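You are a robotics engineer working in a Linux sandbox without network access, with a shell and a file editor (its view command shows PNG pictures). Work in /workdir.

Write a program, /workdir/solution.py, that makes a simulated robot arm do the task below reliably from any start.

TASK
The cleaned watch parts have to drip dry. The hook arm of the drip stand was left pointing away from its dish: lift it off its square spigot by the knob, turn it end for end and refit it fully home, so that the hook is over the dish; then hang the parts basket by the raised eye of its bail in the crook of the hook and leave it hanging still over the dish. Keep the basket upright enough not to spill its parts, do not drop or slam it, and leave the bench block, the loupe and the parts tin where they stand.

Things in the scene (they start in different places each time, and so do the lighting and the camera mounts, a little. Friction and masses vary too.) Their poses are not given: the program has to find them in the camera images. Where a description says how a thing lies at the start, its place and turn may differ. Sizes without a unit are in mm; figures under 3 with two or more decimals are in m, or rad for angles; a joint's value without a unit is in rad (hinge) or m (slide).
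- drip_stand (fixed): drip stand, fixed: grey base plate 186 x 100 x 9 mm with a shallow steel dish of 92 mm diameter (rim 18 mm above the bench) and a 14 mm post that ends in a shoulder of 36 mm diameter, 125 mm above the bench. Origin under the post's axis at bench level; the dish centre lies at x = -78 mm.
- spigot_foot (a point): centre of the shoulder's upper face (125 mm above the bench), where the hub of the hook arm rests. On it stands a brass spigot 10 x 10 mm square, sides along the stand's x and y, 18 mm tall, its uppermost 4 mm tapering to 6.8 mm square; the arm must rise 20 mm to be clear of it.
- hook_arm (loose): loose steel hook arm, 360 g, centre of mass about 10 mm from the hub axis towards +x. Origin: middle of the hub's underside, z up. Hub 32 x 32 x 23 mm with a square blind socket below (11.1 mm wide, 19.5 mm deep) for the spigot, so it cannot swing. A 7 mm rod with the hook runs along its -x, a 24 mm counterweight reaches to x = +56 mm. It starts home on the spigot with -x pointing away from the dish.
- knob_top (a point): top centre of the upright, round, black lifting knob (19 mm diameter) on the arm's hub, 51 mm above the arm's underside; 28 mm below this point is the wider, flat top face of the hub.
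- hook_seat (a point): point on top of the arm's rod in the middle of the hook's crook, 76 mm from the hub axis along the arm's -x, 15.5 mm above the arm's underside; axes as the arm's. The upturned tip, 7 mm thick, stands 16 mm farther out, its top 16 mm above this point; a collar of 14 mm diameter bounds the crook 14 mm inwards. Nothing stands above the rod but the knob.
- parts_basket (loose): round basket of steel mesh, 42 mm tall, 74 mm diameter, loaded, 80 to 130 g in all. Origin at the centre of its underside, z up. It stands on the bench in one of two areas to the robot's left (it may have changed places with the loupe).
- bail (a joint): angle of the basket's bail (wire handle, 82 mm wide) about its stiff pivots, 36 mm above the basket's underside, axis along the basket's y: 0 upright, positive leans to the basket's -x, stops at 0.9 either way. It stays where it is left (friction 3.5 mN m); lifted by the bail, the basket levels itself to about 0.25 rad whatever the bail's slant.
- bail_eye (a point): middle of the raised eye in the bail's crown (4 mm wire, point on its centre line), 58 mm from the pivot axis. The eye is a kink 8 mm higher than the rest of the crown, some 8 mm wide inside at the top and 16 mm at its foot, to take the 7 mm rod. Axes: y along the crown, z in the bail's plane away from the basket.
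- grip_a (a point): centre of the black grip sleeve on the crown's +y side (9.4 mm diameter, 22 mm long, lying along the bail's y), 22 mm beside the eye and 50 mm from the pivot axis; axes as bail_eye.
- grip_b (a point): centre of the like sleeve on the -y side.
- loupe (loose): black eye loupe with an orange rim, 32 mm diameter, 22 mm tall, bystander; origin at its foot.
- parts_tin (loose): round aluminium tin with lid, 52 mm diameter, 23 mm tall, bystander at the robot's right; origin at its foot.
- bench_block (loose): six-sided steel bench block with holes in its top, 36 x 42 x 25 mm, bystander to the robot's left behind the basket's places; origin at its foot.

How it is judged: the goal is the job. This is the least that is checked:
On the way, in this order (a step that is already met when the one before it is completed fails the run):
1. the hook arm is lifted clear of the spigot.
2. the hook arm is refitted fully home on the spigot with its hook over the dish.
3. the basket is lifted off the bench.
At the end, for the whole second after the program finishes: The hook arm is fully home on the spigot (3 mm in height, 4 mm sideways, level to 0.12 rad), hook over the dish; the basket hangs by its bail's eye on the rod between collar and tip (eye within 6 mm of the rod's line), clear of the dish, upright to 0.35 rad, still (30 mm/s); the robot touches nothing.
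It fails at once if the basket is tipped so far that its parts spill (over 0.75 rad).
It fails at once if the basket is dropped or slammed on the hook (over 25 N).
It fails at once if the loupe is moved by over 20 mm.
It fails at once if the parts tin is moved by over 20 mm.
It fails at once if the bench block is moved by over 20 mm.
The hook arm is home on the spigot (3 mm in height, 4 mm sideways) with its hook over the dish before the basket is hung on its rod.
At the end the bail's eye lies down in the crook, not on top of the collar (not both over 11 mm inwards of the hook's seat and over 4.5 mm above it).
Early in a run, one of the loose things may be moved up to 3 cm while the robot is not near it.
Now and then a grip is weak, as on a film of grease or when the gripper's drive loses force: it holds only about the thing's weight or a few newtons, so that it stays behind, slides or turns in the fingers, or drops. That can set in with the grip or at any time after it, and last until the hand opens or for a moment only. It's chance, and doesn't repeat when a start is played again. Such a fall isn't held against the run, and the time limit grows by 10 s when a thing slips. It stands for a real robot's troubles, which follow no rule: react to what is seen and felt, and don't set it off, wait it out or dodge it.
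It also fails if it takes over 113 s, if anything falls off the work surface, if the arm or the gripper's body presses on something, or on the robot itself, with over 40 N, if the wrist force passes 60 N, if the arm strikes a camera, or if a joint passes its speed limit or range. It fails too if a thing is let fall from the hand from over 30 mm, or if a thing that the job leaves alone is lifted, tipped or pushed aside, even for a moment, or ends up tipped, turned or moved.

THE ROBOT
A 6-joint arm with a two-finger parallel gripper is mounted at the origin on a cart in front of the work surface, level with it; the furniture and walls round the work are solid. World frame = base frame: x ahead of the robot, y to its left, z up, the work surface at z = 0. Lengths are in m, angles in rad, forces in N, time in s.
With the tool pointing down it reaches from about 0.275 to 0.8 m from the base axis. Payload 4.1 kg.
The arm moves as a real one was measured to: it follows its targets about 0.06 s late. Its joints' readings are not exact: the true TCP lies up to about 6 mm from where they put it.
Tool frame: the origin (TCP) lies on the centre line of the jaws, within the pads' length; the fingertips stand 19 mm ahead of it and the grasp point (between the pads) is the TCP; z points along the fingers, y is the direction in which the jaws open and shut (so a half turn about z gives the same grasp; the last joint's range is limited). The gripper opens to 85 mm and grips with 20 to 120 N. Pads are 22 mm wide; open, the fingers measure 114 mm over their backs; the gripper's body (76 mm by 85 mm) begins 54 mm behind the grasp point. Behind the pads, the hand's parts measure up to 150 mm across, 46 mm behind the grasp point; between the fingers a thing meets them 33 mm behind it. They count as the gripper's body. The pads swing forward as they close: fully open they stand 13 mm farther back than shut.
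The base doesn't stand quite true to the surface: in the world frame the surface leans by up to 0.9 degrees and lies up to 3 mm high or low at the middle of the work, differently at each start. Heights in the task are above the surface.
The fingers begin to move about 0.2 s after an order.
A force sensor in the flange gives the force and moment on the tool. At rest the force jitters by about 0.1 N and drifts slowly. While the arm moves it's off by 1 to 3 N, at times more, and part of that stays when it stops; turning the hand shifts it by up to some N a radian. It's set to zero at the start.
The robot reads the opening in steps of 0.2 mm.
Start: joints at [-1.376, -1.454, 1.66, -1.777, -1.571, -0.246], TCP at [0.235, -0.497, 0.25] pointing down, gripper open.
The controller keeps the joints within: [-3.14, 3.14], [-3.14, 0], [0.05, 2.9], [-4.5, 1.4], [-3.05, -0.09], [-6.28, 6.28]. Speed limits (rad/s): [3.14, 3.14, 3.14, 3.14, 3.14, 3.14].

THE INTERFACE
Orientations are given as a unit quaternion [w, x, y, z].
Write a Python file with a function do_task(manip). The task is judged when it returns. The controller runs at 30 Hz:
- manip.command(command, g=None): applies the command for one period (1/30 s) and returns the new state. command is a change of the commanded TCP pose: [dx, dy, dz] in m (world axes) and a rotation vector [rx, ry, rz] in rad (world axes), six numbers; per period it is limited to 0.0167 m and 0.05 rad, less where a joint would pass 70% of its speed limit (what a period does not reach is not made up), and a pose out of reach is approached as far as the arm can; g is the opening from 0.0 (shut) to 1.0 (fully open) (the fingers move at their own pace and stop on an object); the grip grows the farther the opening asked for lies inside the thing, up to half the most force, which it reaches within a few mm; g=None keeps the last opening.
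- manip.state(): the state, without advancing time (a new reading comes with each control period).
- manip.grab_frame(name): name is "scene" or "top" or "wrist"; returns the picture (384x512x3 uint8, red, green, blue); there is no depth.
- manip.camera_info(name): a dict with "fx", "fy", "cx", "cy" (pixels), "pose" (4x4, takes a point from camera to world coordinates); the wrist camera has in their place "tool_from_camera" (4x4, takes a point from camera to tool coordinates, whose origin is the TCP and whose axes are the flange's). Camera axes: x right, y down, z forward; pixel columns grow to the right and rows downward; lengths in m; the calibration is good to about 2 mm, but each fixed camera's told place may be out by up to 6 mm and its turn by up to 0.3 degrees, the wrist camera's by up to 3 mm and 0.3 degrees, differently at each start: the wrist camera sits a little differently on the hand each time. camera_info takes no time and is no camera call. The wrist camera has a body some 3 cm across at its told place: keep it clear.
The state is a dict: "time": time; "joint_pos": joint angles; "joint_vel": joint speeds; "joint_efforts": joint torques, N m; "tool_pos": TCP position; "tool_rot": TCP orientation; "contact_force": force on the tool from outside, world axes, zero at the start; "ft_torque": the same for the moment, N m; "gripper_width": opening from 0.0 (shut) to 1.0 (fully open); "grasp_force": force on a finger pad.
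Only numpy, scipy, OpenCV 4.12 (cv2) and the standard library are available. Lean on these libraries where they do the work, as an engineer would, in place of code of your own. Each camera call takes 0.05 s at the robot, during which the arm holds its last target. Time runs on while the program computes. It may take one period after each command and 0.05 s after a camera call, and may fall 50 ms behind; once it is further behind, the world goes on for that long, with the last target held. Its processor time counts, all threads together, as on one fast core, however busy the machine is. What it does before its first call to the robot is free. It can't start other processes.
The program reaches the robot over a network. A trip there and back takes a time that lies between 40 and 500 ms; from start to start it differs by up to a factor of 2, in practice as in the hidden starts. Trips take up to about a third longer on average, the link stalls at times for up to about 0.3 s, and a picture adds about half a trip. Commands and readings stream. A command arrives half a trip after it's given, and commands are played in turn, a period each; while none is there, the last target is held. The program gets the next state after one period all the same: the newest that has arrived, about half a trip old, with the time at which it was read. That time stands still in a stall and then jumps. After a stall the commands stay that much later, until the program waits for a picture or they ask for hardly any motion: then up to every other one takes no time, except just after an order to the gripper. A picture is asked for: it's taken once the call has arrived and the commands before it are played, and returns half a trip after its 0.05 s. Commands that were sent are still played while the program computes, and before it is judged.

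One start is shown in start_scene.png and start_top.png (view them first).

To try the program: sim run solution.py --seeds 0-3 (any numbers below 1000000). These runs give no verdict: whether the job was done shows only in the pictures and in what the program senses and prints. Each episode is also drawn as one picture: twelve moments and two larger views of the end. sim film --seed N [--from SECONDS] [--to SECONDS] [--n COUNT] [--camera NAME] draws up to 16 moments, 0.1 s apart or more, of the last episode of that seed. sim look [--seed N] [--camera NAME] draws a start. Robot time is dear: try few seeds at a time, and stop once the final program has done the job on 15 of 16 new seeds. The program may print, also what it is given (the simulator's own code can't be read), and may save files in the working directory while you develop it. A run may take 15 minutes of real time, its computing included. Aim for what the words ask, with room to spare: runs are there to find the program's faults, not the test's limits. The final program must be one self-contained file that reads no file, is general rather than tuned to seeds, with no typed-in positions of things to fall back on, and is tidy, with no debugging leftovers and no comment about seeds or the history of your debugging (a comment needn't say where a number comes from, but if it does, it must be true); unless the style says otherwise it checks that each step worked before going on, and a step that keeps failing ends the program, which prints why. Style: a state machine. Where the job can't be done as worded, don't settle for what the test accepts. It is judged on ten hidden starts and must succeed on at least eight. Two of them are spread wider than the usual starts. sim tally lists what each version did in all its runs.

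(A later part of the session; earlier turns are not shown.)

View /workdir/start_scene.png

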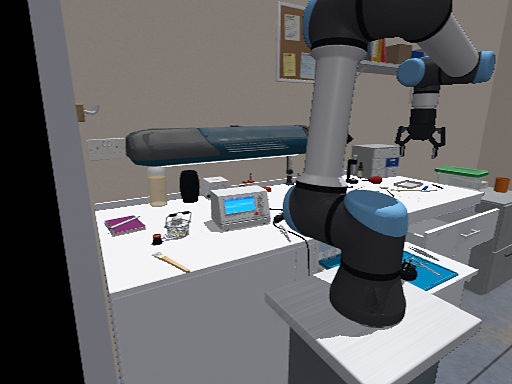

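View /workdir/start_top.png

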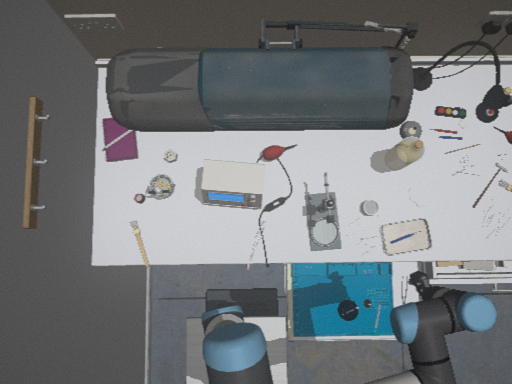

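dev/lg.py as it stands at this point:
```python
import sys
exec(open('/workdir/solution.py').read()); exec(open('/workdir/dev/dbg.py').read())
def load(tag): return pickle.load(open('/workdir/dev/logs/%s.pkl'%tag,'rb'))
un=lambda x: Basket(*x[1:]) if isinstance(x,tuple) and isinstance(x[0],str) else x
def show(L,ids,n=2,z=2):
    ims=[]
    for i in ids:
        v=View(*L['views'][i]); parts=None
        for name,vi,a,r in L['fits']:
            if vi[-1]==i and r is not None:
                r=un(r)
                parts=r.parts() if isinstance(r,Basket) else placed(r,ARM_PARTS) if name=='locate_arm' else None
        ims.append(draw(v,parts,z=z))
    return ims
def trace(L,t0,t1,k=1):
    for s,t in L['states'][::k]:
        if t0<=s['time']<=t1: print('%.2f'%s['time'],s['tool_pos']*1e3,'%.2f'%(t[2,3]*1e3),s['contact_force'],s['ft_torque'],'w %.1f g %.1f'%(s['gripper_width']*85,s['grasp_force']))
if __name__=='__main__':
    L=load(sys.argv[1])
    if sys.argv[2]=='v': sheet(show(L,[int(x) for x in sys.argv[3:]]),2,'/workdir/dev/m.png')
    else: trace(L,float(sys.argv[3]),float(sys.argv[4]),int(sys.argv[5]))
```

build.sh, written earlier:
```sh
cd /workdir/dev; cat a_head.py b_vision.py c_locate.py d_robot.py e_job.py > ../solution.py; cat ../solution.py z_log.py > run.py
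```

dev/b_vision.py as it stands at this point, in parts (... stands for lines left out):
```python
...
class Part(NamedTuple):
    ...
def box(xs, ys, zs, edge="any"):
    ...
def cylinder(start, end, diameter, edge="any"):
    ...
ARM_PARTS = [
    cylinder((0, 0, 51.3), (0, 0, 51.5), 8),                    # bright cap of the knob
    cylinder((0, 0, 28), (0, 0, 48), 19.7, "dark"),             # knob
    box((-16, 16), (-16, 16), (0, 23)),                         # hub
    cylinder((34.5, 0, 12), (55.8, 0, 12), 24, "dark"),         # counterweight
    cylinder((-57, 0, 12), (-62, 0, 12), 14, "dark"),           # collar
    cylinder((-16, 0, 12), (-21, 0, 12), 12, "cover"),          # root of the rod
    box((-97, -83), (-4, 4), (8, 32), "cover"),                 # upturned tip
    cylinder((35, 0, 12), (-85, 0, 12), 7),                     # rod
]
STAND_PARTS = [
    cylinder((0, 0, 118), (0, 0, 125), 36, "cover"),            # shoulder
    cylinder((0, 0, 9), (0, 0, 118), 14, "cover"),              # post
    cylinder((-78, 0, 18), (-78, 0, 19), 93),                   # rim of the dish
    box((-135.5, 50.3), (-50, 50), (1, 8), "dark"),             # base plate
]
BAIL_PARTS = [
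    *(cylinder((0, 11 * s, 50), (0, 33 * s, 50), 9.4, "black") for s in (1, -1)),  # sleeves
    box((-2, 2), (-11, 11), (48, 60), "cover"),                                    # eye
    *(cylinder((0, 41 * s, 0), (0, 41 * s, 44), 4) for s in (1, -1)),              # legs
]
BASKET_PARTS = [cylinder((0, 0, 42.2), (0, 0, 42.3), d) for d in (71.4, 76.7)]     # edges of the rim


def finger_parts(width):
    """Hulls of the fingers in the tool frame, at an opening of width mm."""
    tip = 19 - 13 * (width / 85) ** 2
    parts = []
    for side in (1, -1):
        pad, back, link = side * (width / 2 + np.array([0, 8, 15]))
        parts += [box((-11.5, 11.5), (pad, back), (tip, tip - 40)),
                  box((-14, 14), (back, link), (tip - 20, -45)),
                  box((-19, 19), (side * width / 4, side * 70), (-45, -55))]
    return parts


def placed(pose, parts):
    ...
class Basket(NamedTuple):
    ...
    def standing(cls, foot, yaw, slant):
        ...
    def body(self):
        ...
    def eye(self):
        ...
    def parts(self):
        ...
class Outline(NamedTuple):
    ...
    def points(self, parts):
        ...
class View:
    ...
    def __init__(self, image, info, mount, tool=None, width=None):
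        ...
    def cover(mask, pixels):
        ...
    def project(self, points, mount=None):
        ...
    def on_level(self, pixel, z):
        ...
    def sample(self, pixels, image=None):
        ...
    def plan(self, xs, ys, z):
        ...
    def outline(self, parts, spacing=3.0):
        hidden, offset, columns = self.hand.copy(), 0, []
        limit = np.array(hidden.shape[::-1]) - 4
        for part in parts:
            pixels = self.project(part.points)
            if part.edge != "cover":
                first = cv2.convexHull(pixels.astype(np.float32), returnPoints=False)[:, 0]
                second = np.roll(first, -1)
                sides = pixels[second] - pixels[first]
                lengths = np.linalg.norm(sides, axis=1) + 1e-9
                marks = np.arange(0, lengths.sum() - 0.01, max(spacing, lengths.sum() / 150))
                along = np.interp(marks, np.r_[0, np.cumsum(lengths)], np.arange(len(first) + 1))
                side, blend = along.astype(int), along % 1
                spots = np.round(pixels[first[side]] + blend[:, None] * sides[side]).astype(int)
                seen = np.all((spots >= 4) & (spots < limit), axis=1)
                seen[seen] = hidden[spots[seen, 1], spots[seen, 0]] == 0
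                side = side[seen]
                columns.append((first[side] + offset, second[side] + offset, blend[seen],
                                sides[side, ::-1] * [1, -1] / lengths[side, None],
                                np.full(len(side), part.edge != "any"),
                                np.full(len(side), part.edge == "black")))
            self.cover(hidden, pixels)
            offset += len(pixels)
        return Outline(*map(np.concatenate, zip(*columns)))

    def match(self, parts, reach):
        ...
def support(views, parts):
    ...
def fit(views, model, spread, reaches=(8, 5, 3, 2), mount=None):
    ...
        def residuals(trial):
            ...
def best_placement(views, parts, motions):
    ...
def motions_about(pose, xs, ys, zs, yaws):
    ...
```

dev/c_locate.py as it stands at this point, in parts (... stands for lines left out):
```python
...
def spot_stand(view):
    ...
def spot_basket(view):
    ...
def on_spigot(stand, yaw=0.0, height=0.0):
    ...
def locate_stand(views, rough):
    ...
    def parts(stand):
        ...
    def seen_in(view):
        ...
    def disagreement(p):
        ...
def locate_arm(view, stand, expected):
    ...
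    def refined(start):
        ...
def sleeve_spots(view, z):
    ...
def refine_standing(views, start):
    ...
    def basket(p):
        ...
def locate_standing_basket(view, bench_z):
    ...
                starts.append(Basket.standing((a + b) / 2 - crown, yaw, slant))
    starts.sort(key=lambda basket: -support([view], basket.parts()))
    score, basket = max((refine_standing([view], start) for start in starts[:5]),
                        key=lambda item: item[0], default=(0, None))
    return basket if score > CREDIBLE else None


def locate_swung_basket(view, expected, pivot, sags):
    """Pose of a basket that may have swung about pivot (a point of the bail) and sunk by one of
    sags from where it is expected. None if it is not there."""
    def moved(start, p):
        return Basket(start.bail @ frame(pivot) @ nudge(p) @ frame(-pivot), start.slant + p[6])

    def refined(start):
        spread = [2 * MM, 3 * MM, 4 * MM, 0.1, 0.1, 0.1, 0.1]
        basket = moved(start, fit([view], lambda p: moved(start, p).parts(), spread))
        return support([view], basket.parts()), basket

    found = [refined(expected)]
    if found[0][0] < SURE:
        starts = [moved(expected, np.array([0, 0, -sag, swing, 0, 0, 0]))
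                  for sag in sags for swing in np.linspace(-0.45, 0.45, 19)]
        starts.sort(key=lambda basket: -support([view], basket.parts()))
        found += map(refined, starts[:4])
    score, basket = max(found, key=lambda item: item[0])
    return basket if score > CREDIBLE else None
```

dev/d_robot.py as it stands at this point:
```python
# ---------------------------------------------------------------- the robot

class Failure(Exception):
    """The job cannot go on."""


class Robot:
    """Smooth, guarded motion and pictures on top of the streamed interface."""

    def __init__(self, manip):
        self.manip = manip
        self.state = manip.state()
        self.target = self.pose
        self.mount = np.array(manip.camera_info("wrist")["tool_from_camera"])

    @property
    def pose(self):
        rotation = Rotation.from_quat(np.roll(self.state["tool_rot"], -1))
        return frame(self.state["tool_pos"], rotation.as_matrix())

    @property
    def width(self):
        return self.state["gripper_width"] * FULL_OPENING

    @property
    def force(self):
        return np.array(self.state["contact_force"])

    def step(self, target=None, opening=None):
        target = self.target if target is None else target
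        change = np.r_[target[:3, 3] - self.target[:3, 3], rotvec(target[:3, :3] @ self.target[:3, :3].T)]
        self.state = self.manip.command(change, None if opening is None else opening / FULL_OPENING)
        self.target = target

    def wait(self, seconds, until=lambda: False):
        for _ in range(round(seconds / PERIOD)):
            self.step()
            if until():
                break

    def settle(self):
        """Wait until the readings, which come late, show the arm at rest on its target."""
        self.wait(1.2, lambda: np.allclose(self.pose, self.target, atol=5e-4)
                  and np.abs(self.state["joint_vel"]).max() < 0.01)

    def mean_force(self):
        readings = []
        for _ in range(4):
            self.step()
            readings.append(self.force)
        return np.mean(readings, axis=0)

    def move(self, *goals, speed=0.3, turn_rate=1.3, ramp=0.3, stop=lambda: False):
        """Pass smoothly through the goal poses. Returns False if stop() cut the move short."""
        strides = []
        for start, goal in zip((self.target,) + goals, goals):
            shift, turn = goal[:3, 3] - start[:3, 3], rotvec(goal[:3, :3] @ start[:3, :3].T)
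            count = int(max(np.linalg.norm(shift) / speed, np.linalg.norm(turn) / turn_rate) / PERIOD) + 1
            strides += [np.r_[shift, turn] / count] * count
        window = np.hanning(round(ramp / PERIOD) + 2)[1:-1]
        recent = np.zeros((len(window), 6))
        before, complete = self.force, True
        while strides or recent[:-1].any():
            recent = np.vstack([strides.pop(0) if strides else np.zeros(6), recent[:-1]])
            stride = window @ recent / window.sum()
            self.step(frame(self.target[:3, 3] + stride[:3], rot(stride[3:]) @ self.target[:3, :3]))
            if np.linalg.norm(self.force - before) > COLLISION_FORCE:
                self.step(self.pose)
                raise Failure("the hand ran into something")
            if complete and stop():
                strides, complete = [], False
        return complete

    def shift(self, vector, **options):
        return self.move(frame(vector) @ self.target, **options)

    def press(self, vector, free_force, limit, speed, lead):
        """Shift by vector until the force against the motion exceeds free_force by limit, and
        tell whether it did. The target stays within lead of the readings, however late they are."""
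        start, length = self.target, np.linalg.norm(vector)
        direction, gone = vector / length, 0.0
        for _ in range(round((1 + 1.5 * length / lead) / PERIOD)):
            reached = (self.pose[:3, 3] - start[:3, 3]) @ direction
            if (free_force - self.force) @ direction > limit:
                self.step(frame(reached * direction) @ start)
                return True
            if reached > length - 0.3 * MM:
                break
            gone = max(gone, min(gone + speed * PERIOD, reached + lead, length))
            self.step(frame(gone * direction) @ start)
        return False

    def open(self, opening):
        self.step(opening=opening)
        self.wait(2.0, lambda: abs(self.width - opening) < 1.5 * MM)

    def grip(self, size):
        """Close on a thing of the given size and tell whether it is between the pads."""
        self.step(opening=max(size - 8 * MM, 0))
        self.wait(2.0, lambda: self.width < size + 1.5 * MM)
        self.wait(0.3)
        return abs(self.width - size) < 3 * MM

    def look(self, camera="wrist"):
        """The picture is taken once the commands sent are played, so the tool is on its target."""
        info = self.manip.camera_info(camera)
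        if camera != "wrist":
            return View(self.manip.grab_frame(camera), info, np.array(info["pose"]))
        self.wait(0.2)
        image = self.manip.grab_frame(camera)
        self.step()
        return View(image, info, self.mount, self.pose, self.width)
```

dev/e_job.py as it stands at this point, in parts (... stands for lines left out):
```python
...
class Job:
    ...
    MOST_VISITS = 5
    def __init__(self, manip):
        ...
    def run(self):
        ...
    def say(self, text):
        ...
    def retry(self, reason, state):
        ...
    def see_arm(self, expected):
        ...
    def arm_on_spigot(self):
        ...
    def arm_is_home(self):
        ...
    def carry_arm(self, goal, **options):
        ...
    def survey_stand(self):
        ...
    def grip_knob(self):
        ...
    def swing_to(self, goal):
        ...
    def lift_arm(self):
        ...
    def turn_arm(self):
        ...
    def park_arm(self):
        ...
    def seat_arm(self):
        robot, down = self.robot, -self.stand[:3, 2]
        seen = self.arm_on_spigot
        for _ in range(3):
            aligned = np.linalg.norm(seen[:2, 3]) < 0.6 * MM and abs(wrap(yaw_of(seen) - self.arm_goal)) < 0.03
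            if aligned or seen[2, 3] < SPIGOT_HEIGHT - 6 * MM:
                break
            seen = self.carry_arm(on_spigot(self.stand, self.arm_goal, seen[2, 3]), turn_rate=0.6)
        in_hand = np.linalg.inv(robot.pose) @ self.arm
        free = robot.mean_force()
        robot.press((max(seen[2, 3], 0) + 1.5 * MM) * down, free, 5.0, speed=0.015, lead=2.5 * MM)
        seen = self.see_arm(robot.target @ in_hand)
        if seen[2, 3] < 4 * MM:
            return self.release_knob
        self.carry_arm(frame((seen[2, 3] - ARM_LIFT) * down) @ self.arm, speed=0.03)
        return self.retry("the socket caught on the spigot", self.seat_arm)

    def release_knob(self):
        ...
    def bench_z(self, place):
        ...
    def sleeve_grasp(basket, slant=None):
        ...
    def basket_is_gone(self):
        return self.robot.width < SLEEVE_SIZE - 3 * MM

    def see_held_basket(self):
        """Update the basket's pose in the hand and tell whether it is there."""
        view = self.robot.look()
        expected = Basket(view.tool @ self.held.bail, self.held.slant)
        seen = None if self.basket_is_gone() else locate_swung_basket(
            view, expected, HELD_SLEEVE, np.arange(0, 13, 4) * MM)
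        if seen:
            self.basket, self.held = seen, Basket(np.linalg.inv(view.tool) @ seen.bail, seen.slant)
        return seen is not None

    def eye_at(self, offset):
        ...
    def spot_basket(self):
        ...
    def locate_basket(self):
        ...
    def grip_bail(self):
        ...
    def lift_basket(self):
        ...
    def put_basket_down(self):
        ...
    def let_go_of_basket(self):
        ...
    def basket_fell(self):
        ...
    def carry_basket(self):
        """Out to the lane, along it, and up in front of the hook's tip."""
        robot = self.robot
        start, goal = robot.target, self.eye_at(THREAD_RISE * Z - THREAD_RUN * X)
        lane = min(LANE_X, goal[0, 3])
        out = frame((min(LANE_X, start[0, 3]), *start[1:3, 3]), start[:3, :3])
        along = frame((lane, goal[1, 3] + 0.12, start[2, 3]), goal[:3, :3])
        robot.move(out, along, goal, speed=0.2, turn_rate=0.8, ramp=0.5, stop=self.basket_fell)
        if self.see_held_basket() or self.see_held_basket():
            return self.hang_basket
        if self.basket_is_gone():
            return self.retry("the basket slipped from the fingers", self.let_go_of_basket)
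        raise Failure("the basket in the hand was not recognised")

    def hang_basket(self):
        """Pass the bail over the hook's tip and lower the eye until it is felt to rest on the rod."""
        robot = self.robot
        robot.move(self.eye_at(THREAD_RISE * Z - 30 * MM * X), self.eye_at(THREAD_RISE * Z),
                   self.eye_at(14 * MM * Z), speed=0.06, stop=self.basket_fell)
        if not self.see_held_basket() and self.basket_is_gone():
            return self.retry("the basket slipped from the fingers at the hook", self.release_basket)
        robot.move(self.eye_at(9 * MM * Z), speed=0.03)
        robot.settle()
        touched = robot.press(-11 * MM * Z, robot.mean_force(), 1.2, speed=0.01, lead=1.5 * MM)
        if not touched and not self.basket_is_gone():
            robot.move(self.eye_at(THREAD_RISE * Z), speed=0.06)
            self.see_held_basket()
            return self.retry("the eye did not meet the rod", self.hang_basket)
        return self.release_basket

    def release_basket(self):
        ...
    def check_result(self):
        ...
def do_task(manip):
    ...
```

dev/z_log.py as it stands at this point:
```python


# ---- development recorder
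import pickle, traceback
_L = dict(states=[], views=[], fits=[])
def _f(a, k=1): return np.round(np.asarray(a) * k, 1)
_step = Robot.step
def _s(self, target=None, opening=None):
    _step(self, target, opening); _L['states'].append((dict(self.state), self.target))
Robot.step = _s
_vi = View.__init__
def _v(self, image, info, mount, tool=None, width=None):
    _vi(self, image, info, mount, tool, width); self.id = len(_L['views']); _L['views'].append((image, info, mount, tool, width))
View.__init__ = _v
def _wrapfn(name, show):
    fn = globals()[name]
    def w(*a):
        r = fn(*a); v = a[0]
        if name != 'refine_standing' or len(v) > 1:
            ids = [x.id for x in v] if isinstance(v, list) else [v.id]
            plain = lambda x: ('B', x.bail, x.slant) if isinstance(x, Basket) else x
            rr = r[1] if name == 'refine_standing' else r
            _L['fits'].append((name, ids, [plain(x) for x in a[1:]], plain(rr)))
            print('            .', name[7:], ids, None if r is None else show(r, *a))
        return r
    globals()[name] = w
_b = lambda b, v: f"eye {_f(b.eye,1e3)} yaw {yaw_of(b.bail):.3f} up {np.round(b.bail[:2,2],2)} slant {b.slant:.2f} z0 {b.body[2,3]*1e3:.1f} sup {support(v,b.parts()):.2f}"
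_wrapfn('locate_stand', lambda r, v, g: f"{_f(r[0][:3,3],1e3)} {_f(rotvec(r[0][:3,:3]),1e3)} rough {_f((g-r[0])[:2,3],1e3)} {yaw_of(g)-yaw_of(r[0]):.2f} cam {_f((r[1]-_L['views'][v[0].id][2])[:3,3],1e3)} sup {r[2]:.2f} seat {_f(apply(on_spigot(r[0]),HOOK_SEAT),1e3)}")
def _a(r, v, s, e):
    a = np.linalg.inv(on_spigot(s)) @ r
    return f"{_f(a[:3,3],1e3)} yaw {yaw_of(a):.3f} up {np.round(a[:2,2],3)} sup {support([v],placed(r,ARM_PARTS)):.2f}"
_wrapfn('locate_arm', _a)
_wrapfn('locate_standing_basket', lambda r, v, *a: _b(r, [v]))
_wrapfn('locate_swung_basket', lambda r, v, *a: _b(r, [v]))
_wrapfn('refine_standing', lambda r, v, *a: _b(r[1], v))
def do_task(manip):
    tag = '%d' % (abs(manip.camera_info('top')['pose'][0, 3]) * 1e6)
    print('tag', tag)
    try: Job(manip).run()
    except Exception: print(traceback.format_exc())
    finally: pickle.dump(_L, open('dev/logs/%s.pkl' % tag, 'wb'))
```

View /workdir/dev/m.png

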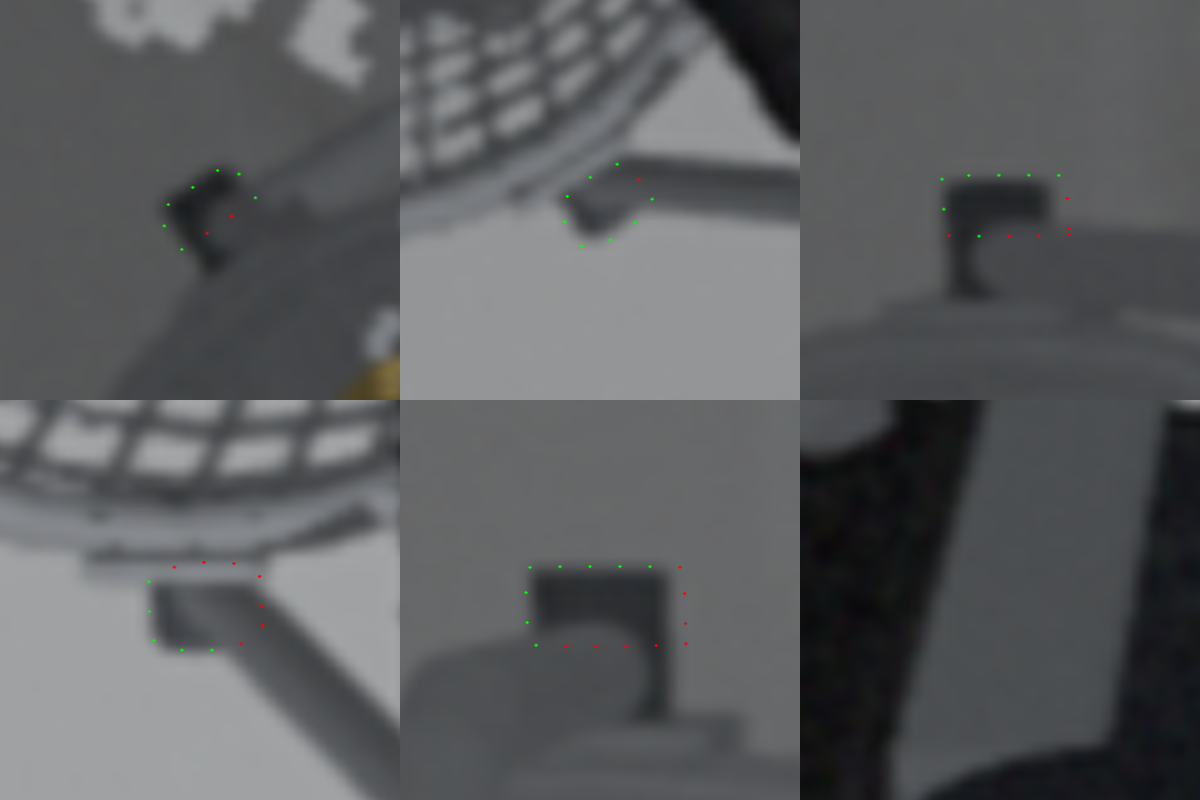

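```bash
cd /workdir/dev; python3 - <<'E'
def rep(s,a,b):
    assert a in s,a
    return s.replace(a,b)
s=open('b_vision.py').read()
a=s.index("BAIL_PARTS = ["); b=s.index("def finger_parts")
s=s[:a]+'''BAIL_PARTS = [
    *(cylinder((0, 11.2 * s, 50), (0, 32.9 * s, 50), 9.4, "black") for s in (1, -1)),   # sleeves
    box((-2, 2), (-11, 11), (48, 60), "cover"),                                         # eye
    *(cylinder((0, 41 * s, 0), (0, 41 * s, 44), 4) for s in (1, -1)),                   # legs
    *(cylinder((0, 39 * s, 0), (0, 44.8 * s, 0), 5.6, "dark") for s in (1, -1)),        # pivots
]
BASKET_PARTS = [cylinder((0, 0, 42.2), (0, 0, 42.3), d) for d in (71.4, 76.7)]          # rim


'''+s[b:]
s=rep(s,"marks = np.arange(0, lengths.sum() - 0.01, max(spacing, lengths.sum() / 150))","count = int(np.clip(lengths.sum(), 120, 450) / spacing)\n                marks = np.linspace(0, lengths.sum(), count, endpoint=False)")
open('b_vision.py','w').write(s)

s=open('c_locate.py').read()
a=s.index("def locate_swung_basket")
s=s[:a]+'''def sleeves_match(view, basket):
    return support([view], basket.parts()[:2]) > CREDIBLE


def locate_swung_basket(view, expected, pivot, play, shifts):
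    """Pose of a basket that hangs by pivot (a point of the bail): near the expected one, else
    swung and moved by one of shifts, else None. play is the spread of its pose and slant."""
    def moved(start, p):
        return Basket(start.bail @ frame(pivot) @ nudge(p) @ frame(-pivot), start.slant + p[6])

    def refined(start):
        return moved(start, fit([view], lambda p: moved(start, p).parts(), play))

    def score(basket):
        return support([view], basket.parts())

    basket = refined(expected)
    if not sleeves_match(view, basket) or np.abs(basket.bail - expected.bail)[:3, 3].max() > 3 * MM:
        level = np.arctan2(-expected.bail[2, 1], expected.bail[2, 2])
        starts = [moved(expected, np.r_[shift, level + swing, 0, 0, 0])
                  for shift in shifts for swing in np.linspace(-0.48, 0.24, 13)]
        basket = max([basket, *map(refined, sorted(starts, key=score)[-4:])], key=score)
    return basket if sleeves_match(view, basket) else None


def brass_centre(view, basket):
    """Pixel at the middle of the brass parts in the basket: a fine gauge of its swinging."""
    region = np.zeros_like(view.hand)
    view.cover(region, view.project(basket.parts()[-1].points))
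    red, blue = view.image[..., 0], view.image[..., 2]
    moments = cv2.moments(np.clip((red - blue) / (red + blue + 20) - 0.15, 0, 0.1) * region)
    return np.array([moments["m10"], moments["m01"]]) / max(moments["m00"], 1e-9)


'''
open('c_locate.py','w').write(s)

s=open('d_robot.py').read()
s=rep(s,'''        self.step(opening=max(size - 8 * MM, 0))
        self.wait(2.0, lambda: self.width < size + 1.5 * MM)
        self.wait(0.3)
        return abs(self.width - size) < 3 * MM''','''        self.step(opening=max(size - 10 * MM, 0))
        self.wait(2.0, lambda: self.width < size + 1 * MM)
        self.wait(0.15)
        return -4 * MM < self.width - size < 2 * MM''')
s=rep(s,'''            if reached > length - 0.3 * MM:''','''            if reached > length - 0.2 * MM:''')
open('d_robot.py','w').write(s)

s=open('e_job.py').read()
s=rep(s,'''        free = robot.mean_force()
        robot.press((max(seen[2, 3], 0) + 1.5 * MM) * down, free, 5.0, speed=0.015, lead=2.5 * MM)
''','''        free, height = robot.mean_force(), seen[2, 3]
        # Down to each level with a lead that is short wherever the hub may meet something.
        for level, lead in np.array([(19.5, 8), (12.5, 1.8), (1.5, 5), (-2, 1.2)]) * MM:
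            if level < height and robot.press((height - level) * down, free, 6.0, 0.02, lead):
                break
            height = min(height, level)
''')
s=rep(s,"self.robot.width < SLEEVE_SIZE - 3 * MM","self.robot.width < 1 * MM")
s=rep(s,'''        seen = None if self.basket_is_gone() else locate_swung_basket(
            view, expected, HELD_SLEEVE, np.arange(0, 13, 4) * MM)
''','''        play = [0.3 * MM, 1 * MM, 1 * MM, 0.05, 0.05, 0.01, 0.05]
        sags = np.outer([0, 4, 8, 12], -MM * Z)
        seen = None if self.basket_is_gone() else locate_swung_basket(view, expected, HELD_SLEEVE, play, sags)
''')
s=rep(s,"return self.hang_basket\n        if self.basket_is","return self.thread_bail\n        if self.basket_is")
a=s.index("    def hang_basket"); b=s.index("def do_task")
s=s[:a]+'''    def thread_bail(self):
        """Pass the bail over the hook's tip until the eye is above the crook."""
        self.robot.move(self.eye_at(THREAD_RISE * Z - 30 * MM * X), self.eye_at(THREAD_RISE * Z),
                        speed=0.06, stop=self.basket_fell)
        return self.lower_eye

    def lower_eye(self):
        """Lower the eye until the rod is felt to carry the basket."""
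        robot = self.robot
        self.see_held_basket()
        if self.basket_is_gone():
            return self.retry("the basket slipped from the fingers at the hook", self.release_basket)
        robot.move(self.eye_at(20 * MM * Z), self.eye_at(7 * MM * Z), speed=0.05)
        robot.settle()
        touched = robot.press(-12 * MM * Z, robot.mean_force(), 1.6, speed=0.01, lead=2 * MM)
        if not touched and self.see_held_basket() and self.eye_in_crook[2] > 4 * MM:
            return self.retry("the eye did not meet the rod", self.lower_eye)
        swing = np.arctan2(-self.basket.bail[2, 1], self.basket.bail[2, 2])
        if abs(swing) > 0.08 and not self.basket_is_gone():
            eye = apply(robot.target, self.held.eye)
            robot.move(frame(eye, rot(swing * self.basket.bail[:3, 0])) @ frame(-eye) @ robot.target, turn_rate=0.3)
        return self.release_basket

    @property
    def eye_in_crook(self):
        return apply(np.linalg.inv(self.arm), self.basket.eye) - HOOK_SEAT

    def release_basket(self):
        robot = self.robot
        robot.open(SLEEVE_OPENING)
        robot.shift(45 * MM * Z, speed=0.1)
        robot.step(opening=FULL_OPENING)
        robot.move(self.stand @ frame((-45 * MM, 0, ABOVE_KNOB_Z), tool_down(-QUARTER)), speed=0.15)
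        robot.open(FULL_OPENING)
        return self.check_hanging

    def check_hanging(self):
        view = self.robot.look()
        hanging = Basket(self.arm @ frame(HOOK_SEAT + (2 * MM - EYE_Z) * Z, rot(np.pi * Z)), 0.0)
        play = [4 * MM, 1 * MM, 1 * MM, 0.05, 0.1, 0.2, 0.1]
        shifts = MM * np.array([(x, y, 0) for x in (-10, -5, 0, 5, 10) for y in (0,)])
        self.basket = locate_swung_basket(view, hanging, EYE_Z * Z, play, shifts)
        if self.basket is None:
            return self.retry("the basket is not on the hook", self.locate_basket)
        along, aside, above = self.eye_in_crook
        if abs(along) > 13 * MM or abs(aside) > 4 * MM or above > 5.5 * MM or tilt_of(self.basket.body) > 0.3:
            return self.retry("the basket does not hang properly in the crook", self.regrip_on_hook)
        self.arm = locate_arm(view, self.stand, self.arm)
        if self.arm is None or not self.arm_is_home():
            raise Failure("the hook arm is no longer home")
        return self.await_stillness

    def regrip_on_hook(self):
        robot = self.robot
        grasp = self.sleeve_grasp(self.basket)
        robot.step(opening=SLEEVE_OPENING)
        robot.move(frame(55 * MM * Z) @ grasp, grasp, speed=0.08)
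        self.held = Basket(np.linalg.inv(grasp) @ self.basket.bail, self.basket.slant)
        if not robot.grip(SLEEVE_SIZE):
            return self.retry("the sleeve is not between the pads", self.release_basket)
        robot.shift((20 * MM - self.eye_in_crook[2]) * Z, speed=0.04)
        return self.lower_eye

    def await_stillness(self):
        centres = []
        for _ in range(40):
            centres.append(brass_centre(self.robot.look(), self.basket))
            if len(centres) >= 5 and np.ptp(centres[-5:], axis=0).max() < 2.5:
                return None
            self.robot.wait(0.1 * (len(centres) % 3))  # uneven pauses cannot keep step with a swing
        raise Failure("the basket hangs on the hook but keeps swinging")


'''+s[b:]
open('e_job.py','w').write(s)
s=open('z_log.py').read()
s=rep(s,"def do_task","_wrapfn('brass_centre', lambda r, *a: _f(r))\nnp.set_printoptions(suppress=True)\ndef do_task")
open('z_log.py','w').write(s)
E
sh build.sh; cd ..; time sim run dev/run.py --seeds 0-2
```

```text
seed 0: ran (51.01 s, 0.57 s of it while the program computed)
  peaks (forces smoothed over 0.04 s; joint_speed as a share of its limit): {'wrist_N': 11.41, 'joint_speed': 0.4}
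  printed:
    tag 380797
       0.0 s  survey_stand
                . stand [1, 2, 3] [ 555.3 -314.1    0.4] [   9.1    6.5 -368.7] rough [ 2.6 -3.1] 0.02 cam [ 2.2 -1.2 -0. ] sup 0.94 seat [ 485.1 -288.2  141.5]
       7.1 s  grip_knob
                . arm [4] [ 0.3 -0.2 -0.1] yaw -3.139 up [-0.006 -0.004] sup 0.92
      10.0 s  lift_arm
                . arm [5] [ 0.2 -0.1 24.6] yaw -3.139 up [-0.005 -0.005] sup 0.92
      11.9 s  turn_arm
                . arm [6] [-0.1  0.1 24.5] yaw 0.001 up [ 0.001 -0.   ] sup 0.93
      15.6 s  seat_arm
                . arm [7] [ 0.1 -0.1 -0.1] yaw 0.000 up [0.    0.002] sup 0.93
      20.2 s  release_knob
                . arm [8] [-0.1  0.2 -0.1] yaw -0.000 up [-0.002 -0.002] sup 0.97
      22.1 s  spot_basket
      22.1 s  locate_basket
                . standing_basket [10] eye [546.6 224.4  93. ] yaw 2.700 up [-0.42  0.19] slant -0.48 z0 5.6 sup 0.91
                . standing [10, 11] eye [547.1 224.5  92.9] yaw 2.703 up [-0.42  0.19] slant -0.48 z0 5.5 sup 0.85
      27.5 s  grip_bail
      31.0 s  lift_basket
                . swung_basket [12] eye [571.1 213.2 148.4] yaw 2.704 up [-0.02  0.  ] slant -0.03 z0 54.5 sup 0.77
      32.7 s  carry_basket
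                . swung_basket [13] eye [ 443.  -271.9  172.2] yaw 2.776 up [-0.02  0.  ] slant -0.00 z0 78.2 sup 0.71
      37.2 s  thread_bail
      38.3 s  lower_eye
                . swung_basket [14] eye [ 485.  -288.2  172.1] yaw 2.773 up [-0.02  0.  ] slant -0.01 z0 78.1 sup 0.69
      42.3 s  release_basket
      44.6 s  check_hanging
                . swung_basket [15] eye [ 484.7 -287.9  142. ] yaw 2.770 up [-0.01 -0.01] slant 0.02 z0 48.1 sup 0.77
                . arm [15] [0.1 0.3 1.2] yaw -0.001 up [-0.016 -0.005] sup 0.90
      45.3 s  await_stillness
                . entre [16] [267.9 185.1]
                . entre [17] [268.  185.2]
                . entre [18] [267.9 185.1]
                . entre [19] [267.9 185.1]
                . entre [20] [267.9 185.1]
      49.4 s  done: the basket hangs still on the hook, over the dish
seed 1: ran (46.49 s, 0.53 s of it while the program computed)
  peaks (forces smoothed over 0.04 s; joint_speed as a share of its limit): {'wrist_N': 6.14, 'joint_speed': 0.44}
  printed:
    tag 397912
       0.0 s  survey_stand
                . stand [1, 2, 3] [ 583.8 -267.3   -1.1] [  2.2  17.2 331.8] rough [-5.9  7. ] 0.02 cam [ 1.9  2.2 -0. ] sup 0.94 seat [ 514.4 -292.   140.6]
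       6.7 s  grip_knob
                . arm [4] [ 0.2 -0.4 -0. ] yaw -3.139 up [-0.006 -0.003] sup 0.92
       9.6 s  lift_arm
                . arm [5] [ 0.1 -0.3 24.5] yaw -3.139 up [-0.006 -0.004] sup 0.91
      11.3 s  turn_arm
                . arm [6] [-0.1  0.  25. ] yaw -0.000 up [-0.001 -0.003] sup 0.86
      15.0 s  seat_arm
                . arm [7] [-0.  -0.2  0.1] yaw -0.001 up [0.    0.003] sup 0.89
      18.6 s  release_knob
                . arm [8] [-0.2  0.4  0.1] yaw 0.002 up [-0.002 -0.002] sup 0.91
      20.5 s  spot_basket
      20.5 s  locate_basket
                . standing_basket [10] eye [453.  218.9  88.2] yaw -2.652 up [-0.36 -0.2 ] slant -0.43 z0 -0.6 sup 0.93
                . standing [10, 11] eye [453.3 219.1  88.2] yaw -2.653 up [-0.36 -0.2 ] slant -0.44 z0 -0.6 sup 0.91
      25.8 s  grip_bail
      28.9 s  lift_basket
                . swung_basket [12] eye [475.  230.1 142.5] yaw -2.655 up [-0.02 -0.01] slant -0.00 z0 48.6 sup 0.88
      30.5 s  carry_basket
                . swung_basket [13] eye [ 472.  -306.6  171.9] yaw -2.807 up [-0.02 -0.01] slant -0.00 z0 78.0 sup 0.89
      34.5 s  thread_bail
      35.6 s  lower_eye
                . swung_basket [14] eye [ 514.6 -291.9  171.6] yaw -2.810 up [-0.02 -0.02] slant -0.04 z0 77.6 sup 0.92
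      38.8 s  release_basket
      41.0 s  check_hanging
                . swung_basket [15] eye [ 513.5 -291.9  141.6] yaw -2.831 up [ 0.   -0.01] slant -0.04 z0 47.7 sup 0.90
                . arm [15] [-0.1  0.6  1.1] yaw 0.001 up [-0.007 -0.003] sup 0.92
      41.6 s  await_stillness
                . entre [16] [264.1 185.8]
                . entre [17] [263.2 185.5]
                . entre [18] [265.4 186.3]
                . entre [19] [265.  185.9]
                . entre [20] [265.  186.1]
      45.0 s  done: the basket hangs still on the hook, over the dish
seed 2: ran (53.33 s, 0.53 s of it while the program computed)
  peaks (forces smoothed over 0.04 s; joint_speed as a share of its limit): {'wrist_N': 11.27, 'joint_speed': 0.4}
  printed:
    tag 362636
       0.0 s  survey_stand
                . stand [1, 2, 3] [ 570.8 -306.2   -4.4] [  11.6    3.9 -315.9] rough [ 2.2 -3.5] -0.03 cam [ 3.   0.2 -0. ] sup 0.93 seat [ 498.8 -284.3  136.5]
       6.7 s  grip_knob
                . arm [4] [ 0.3 -0.   0.1] yaw -3.136 up [-0.008 -0.007] sup 0.88
       9.4 s  lift_arm
                . arm [5] [ 0.2  0.1 24.6] yaw -3.137 up [-0.007 -0.008] sup 0.90
      11.2 s  turn_arm
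                . arm [6] [-0.2  0.1 24.4] yaw 0.000 up [0.001 0.003] sup 0.92
      14.8 s  seat_arm
                . arm [7] [ 0.1 -0.2 -0.1] yaw -0.000 up [0.001 0.008] sup 0.91
      19.0 s  release_knob
                . arm [8] [-0.1  0.2 -0.1] yaw -0.000 up [0.    0.003] sup 0.95
      20.9 s  spot_basket
      20.9 s  locate_basket
                . standing_basket [10] eye [496.3 392.8  89.5] yaw -3.074 up [-0.51 -0.04] slant -0.54 z0 3.8 sup 0.94
                . standing [10, 11] eye [497.1 393.   89.1] yaw -3.074 up [-0.51 -0.05] slant -0.54 z0 3.3 sup 0.86
      26.4 s  grip_bail
      29.8 s  lift_basket
                . swung_basket [12] eye [526.3 394.3 146. ] yaw -3.078 up [-0.02 -0.03] slant -0.01 z0 52.1 sup 0.79
      31.5 s  carry_basket
                . swung_basket [13] eye [ 456.3 -270.   166.8] yaw 2.823 up [-0.02 -0.02] slant -0.00 z0 72.8 sup 0.76
      36.5 s  thread_bail
      37.6 s  lower_eye
                . swung_basket [14] eye [ 498.8 -284.3  167.5] yaw 2.823 up [-0.01 -0.01] slant -0.01 z0 73.5 sup 0.77
      41.3 s  release_basket
      43.4 s  check_hanging
                . swung_basket [15] eye [ 497.9 -283.9  137.1] yaw 2.775 up [-0.03 -0.02] slant -0.10 z0 43.2 sup 0.89
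                . arm [15] [ 0.5  0.4 -0. ] yaw 0.001 up [0.001 0.003] sup 0.89
      44.1 s  await_stillness
                . entre [16] [265.2 183.2]
                . entre [17] [263.3 182.5]
                . entre [18] [274.  186.8]
                . entre [19] [274.4 187. ]
                . entre [20] [270.5 185.4]
                . entre [21] [267.5 184.4]
                . entre [22] [269.3 185. ]
                . entre [23] [271.5 185.8]
                . entre [24] [269.5 185. ]
                . entre [25] [269.5 185. ]
                . entre [26] [269.8 185.3]
      51.8 s  done: the basket hangs still on the hook, over the dish
seed 0 drawn, picture: /workdir/pics/film_8_0.png
seed 1 drawn, picture: /workdir/pics/film_8_1.png
seed 2 drawn, picture: /workdir/pics/film_8_2.png
3 run

real	1m25.398s
user	0m0.026s
sys	0m0.004s
```

View /workdir/pics/film_8_2.png

```bash
cd /workdir; python3 dev/lg.py 362636 t 39.6 42.6 2; sim film --seed 2 --from 40.8 --to 43 --n 12 --camera wrist; sim tally
```

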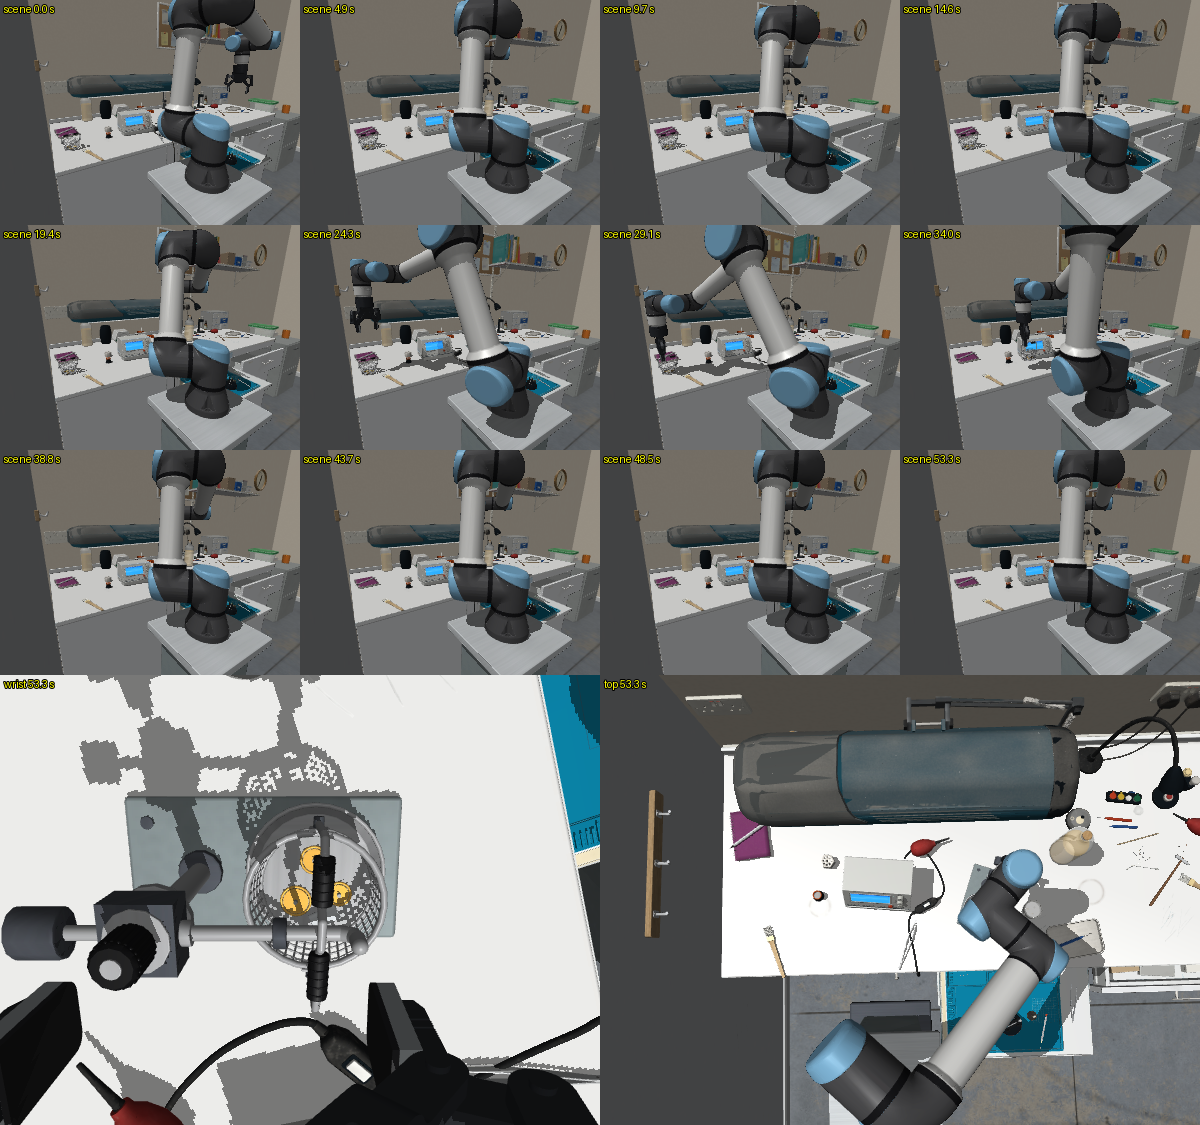

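```text
39.65 [ 505.76 -262.84  141.55] 139.63 [-1.01 -1.13 -0.79] [0.02 0.   0.02] w 7.1 g 58.4
39.73 [ 505.78 -262.86  141.49] 139.54 [-0.86 -1.07 -0.88] [ 0.04 -0.02  0.04] w 7.1 g 58.4
39.77 [ 505.78 -262.85  141.12] 139.27 [-0.85 -0.98 -0.82] [ 0.03 -0.    0.01] w 7.1 g 58.4
39.84 [ 505.77 -262.83  140.47] 138.82 [-1.3  -0.85 -1.13] [ 0.05 -0.02  0.03] w 7.1 g 58.4
39.91 [ 505.76 -262.83  139.79] 138.16 [-1.29 -0.98 -1.12] [ 0.   -0.01  0.02] w 7.1 g 58.4
39.98 [ 505.73 -262.83  139.42] 137.56 [-0.92 -1.   -1.1 ] [ 0.05 -0.02  0.02] w 7.1 g 58.4
40.05 [ 505.77 -262.84  139.27] 137.39 [-1.41 -1.05 -0.81] [ 0.02 -0.02  0.02] w 7.1 g 58.4
40.11 [ 505.8  -262.85  138.97] 137.11 [-1.04 -0.8  -1.02] [ 0.04 -0.   -0.01] w 7.1 g 58.4
40.15 [ 505.77 -262.86  138.57] 136.87 [-0.89 -1.34 -0.91] [ 0.03 -0.01  0.02] w 7.1 g 58.4
40.26 [ 505.75 -262.83  137.54] 136.25 [-0.86 -1.22 -0.7 ] [0.04 0.01 0.02] w 7.1 g 58.4
40.31 [ 505.76 -262.83  137.33] 135.58 [-0.61 -1.02 -0.95] [0.05 0.   0.04] w 7.1 g 58.4
40.38 [ 505.77 -262.83  137.11] 135.23 [-0.7  -0.94 -0.88] [ 0.02 -0.01 -0.  ] w 7.1 g 58.4
40.44 [ 505.75 -262.85  136.85] 135.11 [-0.93 -0.86 -0.6 ] [ 0.05 -0.    0.02] w 7.1 g 58.4
40.50 [ 505.77 -262.84  136.47] 134.72 [-1.11 -0.86 -1.01] [ 0.02 -0.02  0.02] w 7.1 g 58.4
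40.56 [ 505.76 -262.83  135.91] 134.25 [-1.   -1.12 -0.96] [0.03 0.   0.02] w 7.1 g 58.4
40.65 [ 505.75 -262.82  135.19] 133.59 [-1.05 -0.74 -0.99] [ 0.02 -0.    0.03] w 7.1 g 58.4
40.72 [ 505.76 -262.82  134.87] 133.04 [-1.14 -0.78 -0.06] [0.02 0.03 0.01] w 7.1 g 58.5
40.78 [ 505.79 -262.86  134.6 ] 132.75 [-0.88 -0.6   0.44] [0.03 0.06 0.01] w 7.1 g 58.6
40.85 [ 505.82 -262.86  134.16] 132.41 [-1.24 -0.68  0.41] [ 0.03  0.06 -0.01] w 7.1 g 58.6
40.92 [ 505.77 -262.87  133.49] 131.87 [-0.95 -0.21  0.13] [ 0.04  0.08 -0.  ] w 7.1 g 58.6
40.98 [ 505.78 -262.86  133.04] 131.29 [-1.22 -0.71  0.19] [0.03 0.09 0.01] w 7.1 g 58.6
41.03 [ 505.79 -262.87  132.77] 130.86 [-1.3  -0.79  0.37] [0.02 0.09 0.03] w 7.1 g 58.6
41.10 [ 505.79 -262.9   132.46] 130.63 [-1.53 -0.88  0.57] [ 0.04  0.1  -0.  ] w 7.1 g 58.6
41.18 [ 505.81 -262.89  131.83] 130.13 [-1.36 -0.73  0.72] [0.01 0.11 0.01] w 7.1 g 58.6
41.26 [ 505.8  -262.89  131.21] 131.45 [-0.92 -0.9   1.  ] [0.01 0.09 0.01] w 7.1 g 58.6
41.32 [ 505.8  -262.88  130.88] 131.45 [-1.21 -0.75  0.74] [0.01 0.06 0.01] w 7.1 g 58.6
41.36 [ 505.8  -262.89  130.73] 131.45 [-1.22 -0.78  0.54] [ 0.02  0.07 -0.  ] w 7.1 g 58.6
41.39 [ 505.81 -262.92  130.64] 131.45 [-1.14 -0.77  0.73] [0.02 0.09 0.01] w 7.1 g 58.6
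41.52 [ 505.73 -262.86  131.03] 131.45 [-0.67 -1.43  0.87] [ 0.   -0.01  0.02] w 7.1 g 58.6
41.53 [ 505.81 -262.89  131.31] 131.45 [-0.48 -1.49  0.86] [-0.01 -0.    0.01] w 7.1 g 58.6
41.60 [ 505.87 -262.94  131.55] 131.45 [-0.53 -0.87  0.27] [-0.   -0.03  0.03] w 7.1 g 58.6
41.71 [ 505.83 -262.9   131.52] 131.45 [-0.75 -0.91 -0.04] [ 0.01 -0.02  0.02] w 11.8 g 0.0
41.77 [ 505.8  -262.88  131.46] 131.45 [-0.91 -0.91 -0.12] [ 0.02 -0.01  0.05] w 21.6 g 0.0
41.84 [ 505.81 -262.88  131.48] 131.45 [-0.87 -1.09 -0.12] [-0.    0.01  0.04] w 27.9 g 0.0
41.92 [ 505.79 -262.89  131.49] 131.80 [-0.84 -0.9  -0.16] [ 0.02 -0.01  0.01] w 28.1 g 0.0
41.97 [ 505.8  -262.87  131.46] 133.79 [-0.74 -0.96 -0.27] [0.   0.01 0.01] w 28.1 g 0.0
42.03 [ 505.81 -262.88  131.47] 138.23 [-0.92 -0.96 -0.32] [ 0.   -0.01  0.02] w 28.1 g 0.0
42.10 [ 505.78 -262.87  131.44] 144.31 [-0.96 -0.91 -0.09] [ 0.   -0.01  0.02] w 28.1 g 0.0
42.19 [ 505.77 -262.86  131.82] 150.74 [-0.77 -0.82 -0.72] [-0.01 -0.01  0.02] w 28.1 g 0.0
42.26 [ 505.69 -262.8   133.53] 157.17 [-0.52 -1.37 -0.56] [ 0.   -0.    0.01] w 28.1 g 0.0
42.31 [ 505.68 -262.79  136.42] 163.60 [-0.8  -0.86 -0.1 ] [0.01 0.   0.02] w 28.1 g 0.0
42.37 [ 505.72 -262.81  141.25] 169.68 [-0.27 -1.56 -0.24] [-0.01 -0.    0.01] w 28.1 g 0.0
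42.43 [ 505.77 -262.89  147.67] 174.12 [-0.66 -1.02 -0.3 ] [-0.01 -0.01  0.02] w 28.1 g 0.0
42.50 [ 505.82 -262.87  154.17] 176.11 [-0.57 -1.2  -0.39] [-0.01 -0.01  0.03] w 28.1 g 0.0
42.58 [ 505.81 -262.87  161.45] 176.45 [-0.61 -0.84 -0.22] [-0.01 -0.    0.01] w 28.1 g 0.0
picture: /workdir/pics/part_0_2.png
version 1, dev/p0.py: 1 runs, on seeds 0; peak wrist force 1 N, highest fall 0 mm, largest shift of a thing to be left alone 0 mm
version 2, dev/p1.py: 3 runs, on seeds 0,20,23; peak wrist force 4 N, highest fall 0 mm, largest shift of a thing to be left alone 0 mm
version 3, dev/run.py: 1 runs, on seeds 0; peak wrist force 10 N, highest fall 0 mm, largest shift of a thing to be left alone 0 mm
version 4, dev/run.py: 3 runs, on seeds 0-2; peak wrist force 11 N, highest fall 0 mm, largest shift of a thing to be left alone 0 mm
The program as it stands hasn't run.
```

View /workdir/pics/part_0_2.png

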